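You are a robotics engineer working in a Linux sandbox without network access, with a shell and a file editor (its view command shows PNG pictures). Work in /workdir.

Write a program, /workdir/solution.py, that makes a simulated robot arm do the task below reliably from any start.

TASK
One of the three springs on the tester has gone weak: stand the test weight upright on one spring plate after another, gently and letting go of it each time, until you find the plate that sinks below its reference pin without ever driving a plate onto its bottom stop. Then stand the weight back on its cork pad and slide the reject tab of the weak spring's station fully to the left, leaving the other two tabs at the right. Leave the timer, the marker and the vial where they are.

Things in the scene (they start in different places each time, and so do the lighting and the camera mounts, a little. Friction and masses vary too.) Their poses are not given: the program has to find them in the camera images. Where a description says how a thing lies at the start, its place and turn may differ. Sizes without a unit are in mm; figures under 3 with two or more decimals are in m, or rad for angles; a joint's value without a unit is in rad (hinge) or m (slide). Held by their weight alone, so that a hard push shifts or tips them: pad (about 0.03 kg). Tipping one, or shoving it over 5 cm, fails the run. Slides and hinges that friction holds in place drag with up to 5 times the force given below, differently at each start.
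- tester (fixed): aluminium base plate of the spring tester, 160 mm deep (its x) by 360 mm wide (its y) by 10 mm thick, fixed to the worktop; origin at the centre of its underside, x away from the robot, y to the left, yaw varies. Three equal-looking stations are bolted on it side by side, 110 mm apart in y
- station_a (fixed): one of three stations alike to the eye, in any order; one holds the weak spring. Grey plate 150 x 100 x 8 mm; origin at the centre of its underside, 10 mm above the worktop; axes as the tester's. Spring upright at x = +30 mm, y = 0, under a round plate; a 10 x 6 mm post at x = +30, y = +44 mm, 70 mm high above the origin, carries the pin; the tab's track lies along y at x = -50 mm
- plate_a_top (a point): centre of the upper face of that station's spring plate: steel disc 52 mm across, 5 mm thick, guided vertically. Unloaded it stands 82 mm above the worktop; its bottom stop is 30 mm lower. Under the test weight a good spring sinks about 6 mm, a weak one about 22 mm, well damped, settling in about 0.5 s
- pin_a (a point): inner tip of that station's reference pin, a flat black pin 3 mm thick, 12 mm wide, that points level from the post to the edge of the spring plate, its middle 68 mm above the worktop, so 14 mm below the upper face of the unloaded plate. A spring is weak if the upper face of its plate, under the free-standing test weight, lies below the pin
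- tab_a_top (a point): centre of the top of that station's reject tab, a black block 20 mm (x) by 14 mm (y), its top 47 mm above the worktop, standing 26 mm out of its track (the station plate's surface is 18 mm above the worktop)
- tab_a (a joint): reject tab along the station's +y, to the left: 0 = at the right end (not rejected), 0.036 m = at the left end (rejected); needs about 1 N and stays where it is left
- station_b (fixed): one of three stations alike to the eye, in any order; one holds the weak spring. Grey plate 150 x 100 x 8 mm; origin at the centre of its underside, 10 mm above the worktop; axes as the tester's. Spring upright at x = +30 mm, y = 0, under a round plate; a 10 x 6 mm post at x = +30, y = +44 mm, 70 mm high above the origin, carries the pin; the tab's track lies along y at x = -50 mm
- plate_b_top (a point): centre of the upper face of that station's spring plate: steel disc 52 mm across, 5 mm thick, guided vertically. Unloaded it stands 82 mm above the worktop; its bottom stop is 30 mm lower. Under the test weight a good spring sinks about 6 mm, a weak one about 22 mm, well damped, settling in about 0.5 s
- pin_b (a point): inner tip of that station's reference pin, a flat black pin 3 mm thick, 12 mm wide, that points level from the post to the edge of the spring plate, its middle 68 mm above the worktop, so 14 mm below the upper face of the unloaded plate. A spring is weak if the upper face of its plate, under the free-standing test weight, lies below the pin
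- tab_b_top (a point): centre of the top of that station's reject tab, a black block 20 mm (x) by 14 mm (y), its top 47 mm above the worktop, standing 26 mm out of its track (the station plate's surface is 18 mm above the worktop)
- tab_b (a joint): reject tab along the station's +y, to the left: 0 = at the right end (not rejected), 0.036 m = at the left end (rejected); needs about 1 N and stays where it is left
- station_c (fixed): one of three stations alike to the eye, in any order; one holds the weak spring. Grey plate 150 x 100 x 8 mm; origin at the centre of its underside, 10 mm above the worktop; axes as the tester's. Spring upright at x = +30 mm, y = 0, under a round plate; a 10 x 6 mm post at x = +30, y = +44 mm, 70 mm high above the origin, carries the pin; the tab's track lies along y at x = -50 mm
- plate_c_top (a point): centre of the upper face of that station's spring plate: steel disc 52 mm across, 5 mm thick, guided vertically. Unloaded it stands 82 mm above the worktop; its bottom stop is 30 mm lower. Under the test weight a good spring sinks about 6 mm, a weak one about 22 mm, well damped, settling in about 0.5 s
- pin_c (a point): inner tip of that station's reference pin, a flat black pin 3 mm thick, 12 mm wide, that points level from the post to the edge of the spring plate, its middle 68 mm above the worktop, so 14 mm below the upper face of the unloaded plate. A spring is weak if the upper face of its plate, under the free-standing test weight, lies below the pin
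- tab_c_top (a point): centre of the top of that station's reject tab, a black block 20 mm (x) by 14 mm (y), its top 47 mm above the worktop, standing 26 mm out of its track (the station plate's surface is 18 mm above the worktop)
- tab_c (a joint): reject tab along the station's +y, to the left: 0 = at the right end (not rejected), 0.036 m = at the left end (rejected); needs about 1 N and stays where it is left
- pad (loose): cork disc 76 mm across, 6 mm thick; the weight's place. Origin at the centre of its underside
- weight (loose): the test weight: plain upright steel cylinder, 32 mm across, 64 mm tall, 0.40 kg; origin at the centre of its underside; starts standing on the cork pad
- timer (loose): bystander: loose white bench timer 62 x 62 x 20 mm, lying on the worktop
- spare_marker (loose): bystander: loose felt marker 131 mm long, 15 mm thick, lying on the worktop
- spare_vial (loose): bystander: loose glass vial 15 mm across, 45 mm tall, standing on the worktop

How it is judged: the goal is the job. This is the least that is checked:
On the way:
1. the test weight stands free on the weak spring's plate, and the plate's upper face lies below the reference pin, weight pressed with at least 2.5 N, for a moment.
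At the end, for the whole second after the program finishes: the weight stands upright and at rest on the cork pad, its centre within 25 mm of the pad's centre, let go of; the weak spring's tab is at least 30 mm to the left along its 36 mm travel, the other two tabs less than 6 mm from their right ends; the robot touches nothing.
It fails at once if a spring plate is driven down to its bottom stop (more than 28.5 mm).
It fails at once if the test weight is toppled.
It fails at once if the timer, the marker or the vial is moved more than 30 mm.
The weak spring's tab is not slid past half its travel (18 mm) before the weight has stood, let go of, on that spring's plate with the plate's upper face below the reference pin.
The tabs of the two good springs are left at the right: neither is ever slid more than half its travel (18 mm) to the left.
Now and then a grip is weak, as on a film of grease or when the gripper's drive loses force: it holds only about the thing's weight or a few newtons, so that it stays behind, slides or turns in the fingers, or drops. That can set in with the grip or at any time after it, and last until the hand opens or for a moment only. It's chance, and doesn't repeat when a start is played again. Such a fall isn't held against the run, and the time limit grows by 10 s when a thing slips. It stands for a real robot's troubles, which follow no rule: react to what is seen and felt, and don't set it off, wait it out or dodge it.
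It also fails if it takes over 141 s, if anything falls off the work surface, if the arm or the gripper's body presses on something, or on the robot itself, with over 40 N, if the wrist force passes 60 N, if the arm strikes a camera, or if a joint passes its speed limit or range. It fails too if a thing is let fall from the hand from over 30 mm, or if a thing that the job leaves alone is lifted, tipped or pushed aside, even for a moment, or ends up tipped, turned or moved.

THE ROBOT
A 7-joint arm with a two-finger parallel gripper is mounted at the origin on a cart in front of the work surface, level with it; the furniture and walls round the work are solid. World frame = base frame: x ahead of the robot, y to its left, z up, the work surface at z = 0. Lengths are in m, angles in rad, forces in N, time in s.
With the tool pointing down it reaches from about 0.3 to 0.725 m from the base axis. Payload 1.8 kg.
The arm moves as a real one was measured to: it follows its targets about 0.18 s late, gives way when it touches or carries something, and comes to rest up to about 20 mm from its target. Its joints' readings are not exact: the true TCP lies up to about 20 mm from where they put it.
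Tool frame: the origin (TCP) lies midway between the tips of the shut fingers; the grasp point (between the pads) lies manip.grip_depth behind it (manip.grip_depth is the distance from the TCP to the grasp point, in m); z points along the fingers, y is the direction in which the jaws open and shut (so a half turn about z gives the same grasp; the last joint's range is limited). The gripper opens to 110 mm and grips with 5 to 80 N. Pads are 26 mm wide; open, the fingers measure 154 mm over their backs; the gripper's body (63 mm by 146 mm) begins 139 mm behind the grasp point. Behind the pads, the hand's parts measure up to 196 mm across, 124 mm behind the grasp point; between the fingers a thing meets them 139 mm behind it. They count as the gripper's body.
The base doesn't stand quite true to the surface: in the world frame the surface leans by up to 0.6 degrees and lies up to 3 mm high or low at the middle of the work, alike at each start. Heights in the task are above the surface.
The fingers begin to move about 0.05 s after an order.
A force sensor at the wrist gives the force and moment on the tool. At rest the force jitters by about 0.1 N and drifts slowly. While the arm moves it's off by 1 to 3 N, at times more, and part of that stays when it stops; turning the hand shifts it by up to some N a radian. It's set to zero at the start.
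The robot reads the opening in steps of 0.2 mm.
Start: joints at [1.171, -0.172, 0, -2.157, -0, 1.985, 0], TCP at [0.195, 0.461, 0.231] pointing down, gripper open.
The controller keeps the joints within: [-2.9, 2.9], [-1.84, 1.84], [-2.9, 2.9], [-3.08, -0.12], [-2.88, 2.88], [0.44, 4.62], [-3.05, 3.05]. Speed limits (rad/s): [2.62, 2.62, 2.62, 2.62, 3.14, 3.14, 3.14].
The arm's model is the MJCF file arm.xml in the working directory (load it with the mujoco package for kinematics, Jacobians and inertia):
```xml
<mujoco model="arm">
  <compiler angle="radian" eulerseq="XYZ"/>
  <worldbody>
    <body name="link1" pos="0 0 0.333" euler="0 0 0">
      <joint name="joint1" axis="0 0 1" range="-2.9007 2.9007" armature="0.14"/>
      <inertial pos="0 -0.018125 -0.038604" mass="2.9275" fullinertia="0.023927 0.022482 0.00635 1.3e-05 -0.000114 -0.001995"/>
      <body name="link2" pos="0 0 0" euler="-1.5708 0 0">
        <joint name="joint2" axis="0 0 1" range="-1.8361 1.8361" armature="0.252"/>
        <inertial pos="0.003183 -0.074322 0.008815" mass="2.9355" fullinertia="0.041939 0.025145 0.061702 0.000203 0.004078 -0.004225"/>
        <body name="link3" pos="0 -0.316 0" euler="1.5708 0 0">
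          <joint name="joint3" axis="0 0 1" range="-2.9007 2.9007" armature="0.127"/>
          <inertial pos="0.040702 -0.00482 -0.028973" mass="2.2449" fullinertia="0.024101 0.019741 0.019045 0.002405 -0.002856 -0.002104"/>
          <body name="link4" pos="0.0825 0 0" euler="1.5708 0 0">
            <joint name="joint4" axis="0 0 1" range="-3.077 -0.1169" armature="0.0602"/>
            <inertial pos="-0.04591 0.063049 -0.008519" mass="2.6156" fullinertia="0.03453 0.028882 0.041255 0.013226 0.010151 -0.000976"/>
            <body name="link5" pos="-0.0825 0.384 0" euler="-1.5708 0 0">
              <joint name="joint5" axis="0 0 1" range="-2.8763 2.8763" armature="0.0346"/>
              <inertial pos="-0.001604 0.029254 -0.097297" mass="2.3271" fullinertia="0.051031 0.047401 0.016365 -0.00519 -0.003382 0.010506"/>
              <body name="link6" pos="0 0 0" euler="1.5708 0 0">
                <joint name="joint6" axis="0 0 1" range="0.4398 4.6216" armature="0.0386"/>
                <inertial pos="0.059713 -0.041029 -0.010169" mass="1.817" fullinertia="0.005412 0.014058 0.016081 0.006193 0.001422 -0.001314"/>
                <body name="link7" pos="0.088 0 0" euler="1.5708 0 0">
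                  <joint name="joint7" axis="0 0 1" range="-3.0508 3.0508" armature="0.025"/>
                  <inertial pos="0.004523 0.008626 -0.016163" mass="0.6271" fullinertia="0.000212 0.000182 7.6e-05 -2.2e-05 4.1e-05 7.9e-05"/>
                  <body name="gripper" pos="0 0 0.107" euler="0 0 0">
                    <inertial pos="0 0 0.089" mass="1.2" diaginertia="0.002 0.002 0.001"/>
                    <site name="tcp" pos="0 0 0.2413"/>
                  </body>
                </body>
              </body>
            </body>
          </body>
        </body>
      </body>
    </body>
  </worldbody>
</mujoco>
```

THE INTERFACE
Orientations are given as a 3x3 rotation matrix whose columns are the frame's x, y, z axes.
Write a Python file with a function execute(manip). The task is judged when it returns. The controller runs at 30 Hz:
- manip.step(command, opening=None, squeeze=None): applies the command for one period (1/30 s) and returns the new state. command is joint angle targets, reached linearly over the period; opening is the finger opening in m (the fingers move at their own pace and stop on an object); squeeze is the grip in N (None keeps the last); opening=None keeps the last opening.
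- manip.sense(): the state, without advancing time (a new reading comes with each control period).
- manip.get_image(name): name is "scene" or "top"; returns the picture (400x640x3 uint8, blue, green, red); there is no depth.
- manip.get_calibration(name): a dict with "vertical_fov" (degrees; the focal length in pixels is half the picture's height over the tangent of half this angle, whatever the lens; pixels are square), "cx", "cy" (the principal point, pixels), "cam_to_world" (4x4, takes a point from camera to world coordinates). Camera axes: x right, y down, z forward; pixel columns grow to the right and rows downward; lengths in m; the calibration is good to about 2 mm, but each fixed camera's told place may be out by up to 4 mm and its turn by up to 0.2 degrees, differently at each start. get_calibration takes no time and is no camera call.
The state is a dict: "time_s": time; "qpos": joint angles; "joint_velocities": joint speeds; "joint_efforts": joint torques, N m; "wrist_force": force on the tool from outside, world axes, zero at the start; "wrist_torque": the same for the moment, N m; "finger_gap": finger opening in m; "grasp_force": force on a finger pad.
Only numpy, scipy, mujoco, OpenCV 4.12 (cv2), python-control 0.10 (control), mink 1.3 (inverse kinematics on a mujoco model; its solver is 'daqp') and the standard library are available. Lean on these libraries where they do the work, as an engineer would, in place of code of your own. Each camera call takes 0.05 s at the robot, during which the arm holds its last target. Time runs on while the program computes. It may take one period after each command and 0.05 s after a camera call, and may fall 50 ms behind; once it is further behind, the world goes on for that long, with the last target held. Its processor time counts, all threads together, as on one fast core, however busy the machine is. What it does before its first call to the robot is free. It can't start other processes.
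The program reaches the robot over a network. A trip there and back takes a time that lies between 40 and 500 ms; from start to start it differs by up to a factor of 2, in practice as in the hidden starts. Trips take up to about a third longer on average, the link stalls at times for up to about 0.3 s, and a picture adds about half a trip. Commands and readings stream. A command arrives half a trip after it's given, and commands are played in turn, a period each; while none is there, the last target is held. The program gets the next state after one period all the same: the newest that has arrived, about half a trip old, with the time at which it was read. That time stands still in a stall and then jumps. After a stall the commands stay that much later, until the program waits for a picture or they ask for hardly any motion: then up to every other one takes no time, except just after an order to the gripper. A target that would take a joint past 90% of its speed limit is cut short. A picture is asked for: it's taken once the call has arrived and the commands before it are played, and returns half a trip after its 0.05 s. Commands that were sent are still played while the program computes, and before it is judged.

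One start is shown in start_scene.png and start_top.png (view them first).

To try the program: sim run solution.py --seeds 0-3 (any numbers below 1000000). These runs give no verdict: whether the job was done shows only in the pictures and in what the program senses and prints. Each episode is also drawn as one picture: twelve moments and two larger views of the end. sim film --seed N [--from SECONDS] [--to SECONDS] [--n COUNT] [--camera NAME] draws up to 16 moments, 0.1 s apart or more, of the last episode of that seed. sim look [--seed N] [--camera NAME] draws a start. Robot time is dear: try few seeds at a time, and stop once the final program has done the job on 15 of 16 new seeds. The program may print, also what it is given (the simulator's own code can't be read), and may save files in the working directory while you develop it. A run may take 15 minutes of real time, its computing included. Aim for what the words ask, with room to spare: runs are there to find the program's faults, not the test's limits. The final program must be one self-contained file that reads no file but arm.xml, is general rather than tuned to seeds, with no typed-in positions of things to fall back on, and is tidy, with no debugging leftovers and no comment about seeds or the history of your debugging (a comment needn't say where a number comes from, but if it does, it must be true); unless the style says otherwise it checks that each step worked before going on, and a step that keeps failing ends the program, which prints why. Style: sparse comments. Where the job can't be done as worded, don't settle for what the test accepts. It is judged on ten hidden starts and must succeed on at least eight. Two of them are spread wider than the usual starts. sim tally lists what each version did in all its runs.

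View /workdir/start_scene.png

View /workdir/start_top.png

```bash
cd /workdir; ls -la; sim --help; sim run --help; sim look --help; sim film --help; nproc; python -V
```

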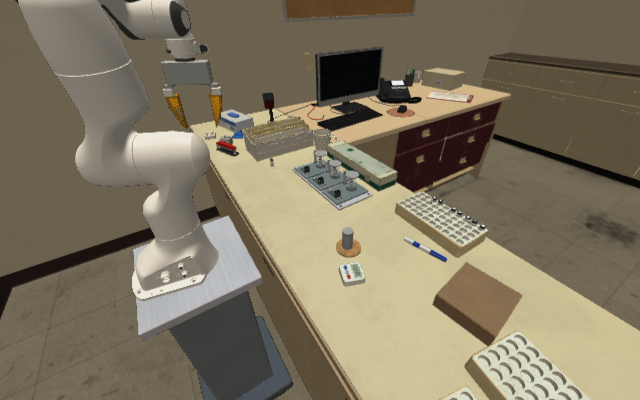

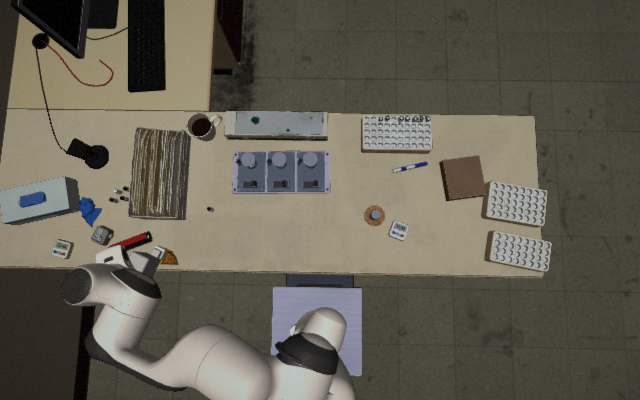

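```text
total 732
drwxr-xr-x  3 agent agent   4096 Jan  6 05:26 .
drwxr-xr-x 23 root  root    4096 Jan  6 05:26 ..
-rw-r--r--  1 agent agent   2518 Jan  1  1970 arm.xml
drwxr-xr-x  2 agent agent   4096 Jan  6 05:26 pics
-rw-r--r--  1 agent agent 322594 Jan  1  1970 start_scene.png
-rw-r--r--  1 agent agent 406693 Jan  1  1970 start_top.png
usage: sim [-h] {run,look,film,tally} ...

positional arguments:
  {run,look,film,tally}

options:
  -h, --help            show this help message and exit
usage: sim run [-h] [--seeds SEEDS] [--film] program

positional arguments:
  program

options:
  -h, --help     show this help message and exit
  --seeds SEEDS
  --film
usage: sim look [-h] [--seed SEED] [--camera CAMERA]

options:
  -h, --help       show this help message and exit
  --seed SEED
  --camera CAMERA
usage: sim film [-h] [--seed SEED] [--from START] [--to STOP] [--n N]
                [--camera CAMERA]

options:
  -h, --help       show this help message and exit
  --seed SEED
  --from START
  --to STOP
  --n N
  --camera CAMERA
4
Python 3.13.15
```

```bash
cd /workdir; for s in 0 1 2; do sim look --seed $s; done; sim look --seed 0 --camera top; ls pics; sim tally
cat > grab.py <<'E'
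import numpy as np, cv2, pickle, time,os
def execute(manip):
    d={}
    for n in ("scene","top"):
        t=manip.sense()["time_s"]
        d[n]=[manip.get_image(n) for _ in range(3)]; d[n+"_cal"]=manip.get_calibration(n)
        print(n,d[n+"_cal"],manip.sense()["time_s"]-t)
    print(manip.sense(), manip.grip_depth,[a for a in dir(manip) if a[0]!='_'])
    os.makedirs("data",exist_ok=True)
    pickle.dump(d,open("data/g%d.pkl"%len(os.listdir("data")),"wb"))
E
sim run grab.py --seeds 0-1
```

```text
picture: /workdir/pics/look_1.png
picture: /workdir/pics/look_2.png
picture: /workdir/pics/look_3.png
picture: /workdir/pics/look_4.png
look_1.png
look_2.png
look_3.png
look_4.png
no runs yet
seed 0: ran (4.14 s)
  peaks (forces smoothed over 0.04 s; joint_speed as a share of its limit): {'wrist_N': 0.04, 'joint_speed': 0.0}
  printed:
    scene {'vertical_fov': 74.0, 'cx': 320.603870162464, 'cy': 199.2788528357083, 'cam_to_world': array([[ 0.83806988, -0.32834053,  0.43569643,  0.0403916 ],
           [-0.54474605, -0.4599414 ,  0.70121726, -0.65672979],
           [-0.02984322, -0.82501298, -0.56432524,  0.57791575],
           [ 0.        ,  0.        ,  0.        ,  1.        ]])} 1.225
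    top {'vertical_fov': 54.90243117318259, 'cx': 318.3266179085483, 'cy': 201.68688975768063, 'cam_to_world': array([[ 4.07760942e-03, -9.92969398e-01,  1.18301091e-01,
             2.99386054e-01],
           [-9.99991360e-01, -4.14456850e-03, -3.19992821e-04,
            -9.79585210e-04],
           [ 8.08050054e-04, -1.18298764e-01, -9.92977719e-01,
             1.38018353e+00],
           [ 0.00000000e+00,  0.00000000e+00,  0.00000000e+00,
             1.00000000e+00]])} 1.4832999999999998
    {'time_s': 2.7083, 'qpos': array([ 1.17100548e+00, -1.64913298e-01,  5.89380623e-06, -2.15629174e+00,
            4.07081246e-06,  1.98542070e+00, -1.55124662e-06]), 'joint_velocities': array([-0.00020467,  0.00033099, -0.0006523 , -0.00011229, -0.00059222,
            0.0012003 ,  0.00161762]), 'joint_efforts': array([ -0.10461589, -28.22055766,  -0.30430883,  25.60471702,
             0.76131386,   2.71983875,  -0.0922402 ]), 'wrist_force': array([-0.00533053,  0.00244091,  0.04162538]), 'wrist_torque': array([-0.00885299,  0.00394836,  0.00303317]), 'grasp_force': 0.0, 'finger_gap': 0.110442} 0.0189 ['IKError', 'get_calibration', 'get_image', 'grip_depth', 'sense', 'step']
seed 1: ran (4.87 s)
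  peaks (forces smoothed over 0.04 s; joint_speed as a share of its limit): {'wrist_N': 0.04, 'joint_speed': 0.0}
  printed:
    scene {'vertical_fov': 74.0, 'cx': 320.603870162464, 'cy': 199.2788528357083, 'cam_to_world': array([[ 0.83688516, -0.31209772,  0.44968683,  0.05571478],
           [-0.54734404, -0.46791543,  0.69388014, -0.63893489],
           [-0.006143  , -0.8268314 , -0.5624163 ,  0.58246467],
           [ 0.        ,  0.        ,  0.        ,  1.        ]])} 1.4417
    top {'vertical_fov': 54.90243117318259, 'cx': 318.3266179085483, 'cy': 201.68688975768063, 'cam_to_world': array([[-0.01928457, -0.99541919,  0.09364151,  0.30162482],
           [-0.99980224,  0.01874461, -0.00664246, -0.01242149],
           [ 0.00485676, -0.09375109, -0.99558382,  1.37726488],
           [ 0.        ,  0.        ,  0.        ,  1.        ]])} 1.9500000000000002
    {'time_s': 3.3917, 'qpos': array([ 1.17099633e+00, -1.64909948e-01,  4.20662482e-06, -2.15629246e+00,
            6.76417092e-06,  1.98542966e+00, -2.08833877e-06]), 'joint_velocities': array([-0.00152767, -0.00013334,  0.00012637, -0.0003443 , -0.00202185,
            0.00123112,  0.00030775]), 'joint_efforts': array([ -0.10631496, -28.22829391,  -0.30682544,  25.60362822,
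             0.76842588,   2.72186392,  -0.08954786]), 'wrist_force': array([-0.05085282,  0.08649432, -0.00556512]), 'wrist_torque': array([ 0.00038851, -0.00401205,  0.00051107]), 'grasp_force': 0.0, 'finger_gap': 0.110442} 0.0189 ['IKError', 'get_calibration', 'get_image', 'grip_depth', 'sense', 'step']
2 run
```

View /workdir/pics/look_1.png

View /workdir/pics/look_2.png

View /workdir/pics/look_4.png

```bash
cd /workdir; ls data pics; python -c "
import cv2
for i in range(1,5): print(cv2.imread(f'pics/look_{i}.png').shape)"
```

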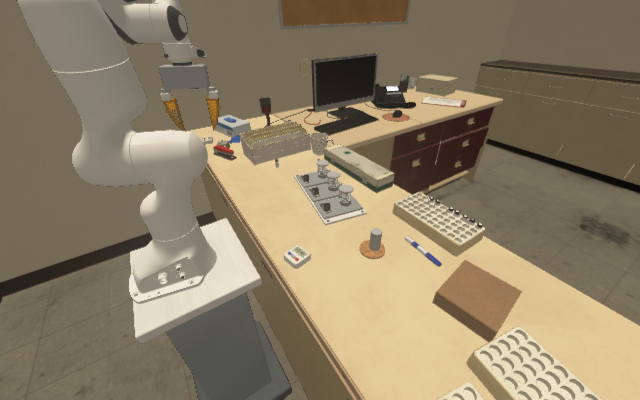

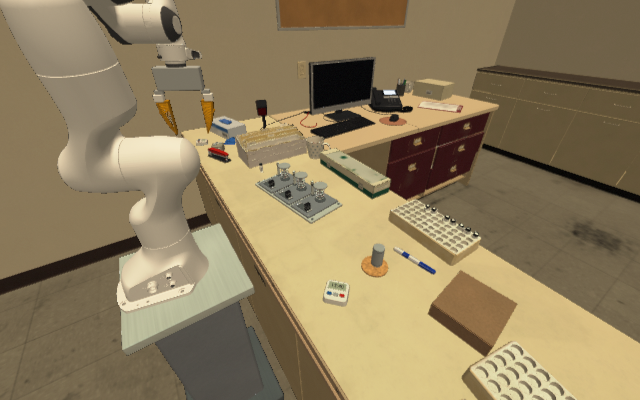

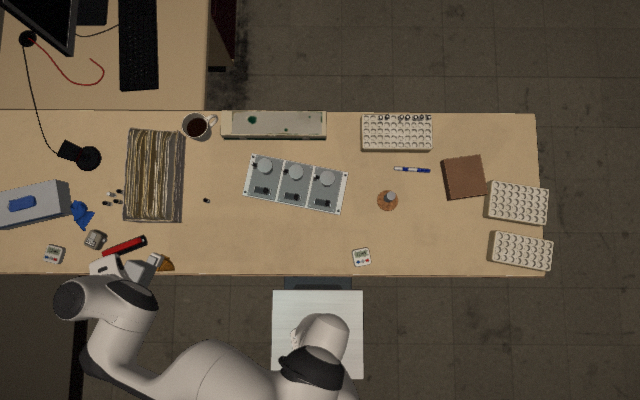

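```text
data:
g0.pkl
g1.pkl

pics:
look_1.png
look_2.png
look_3.png
look_4.png
(400, 640, 3)
(400, 640, 3)
(400, 640, 3)
(400, 640, 3)
```

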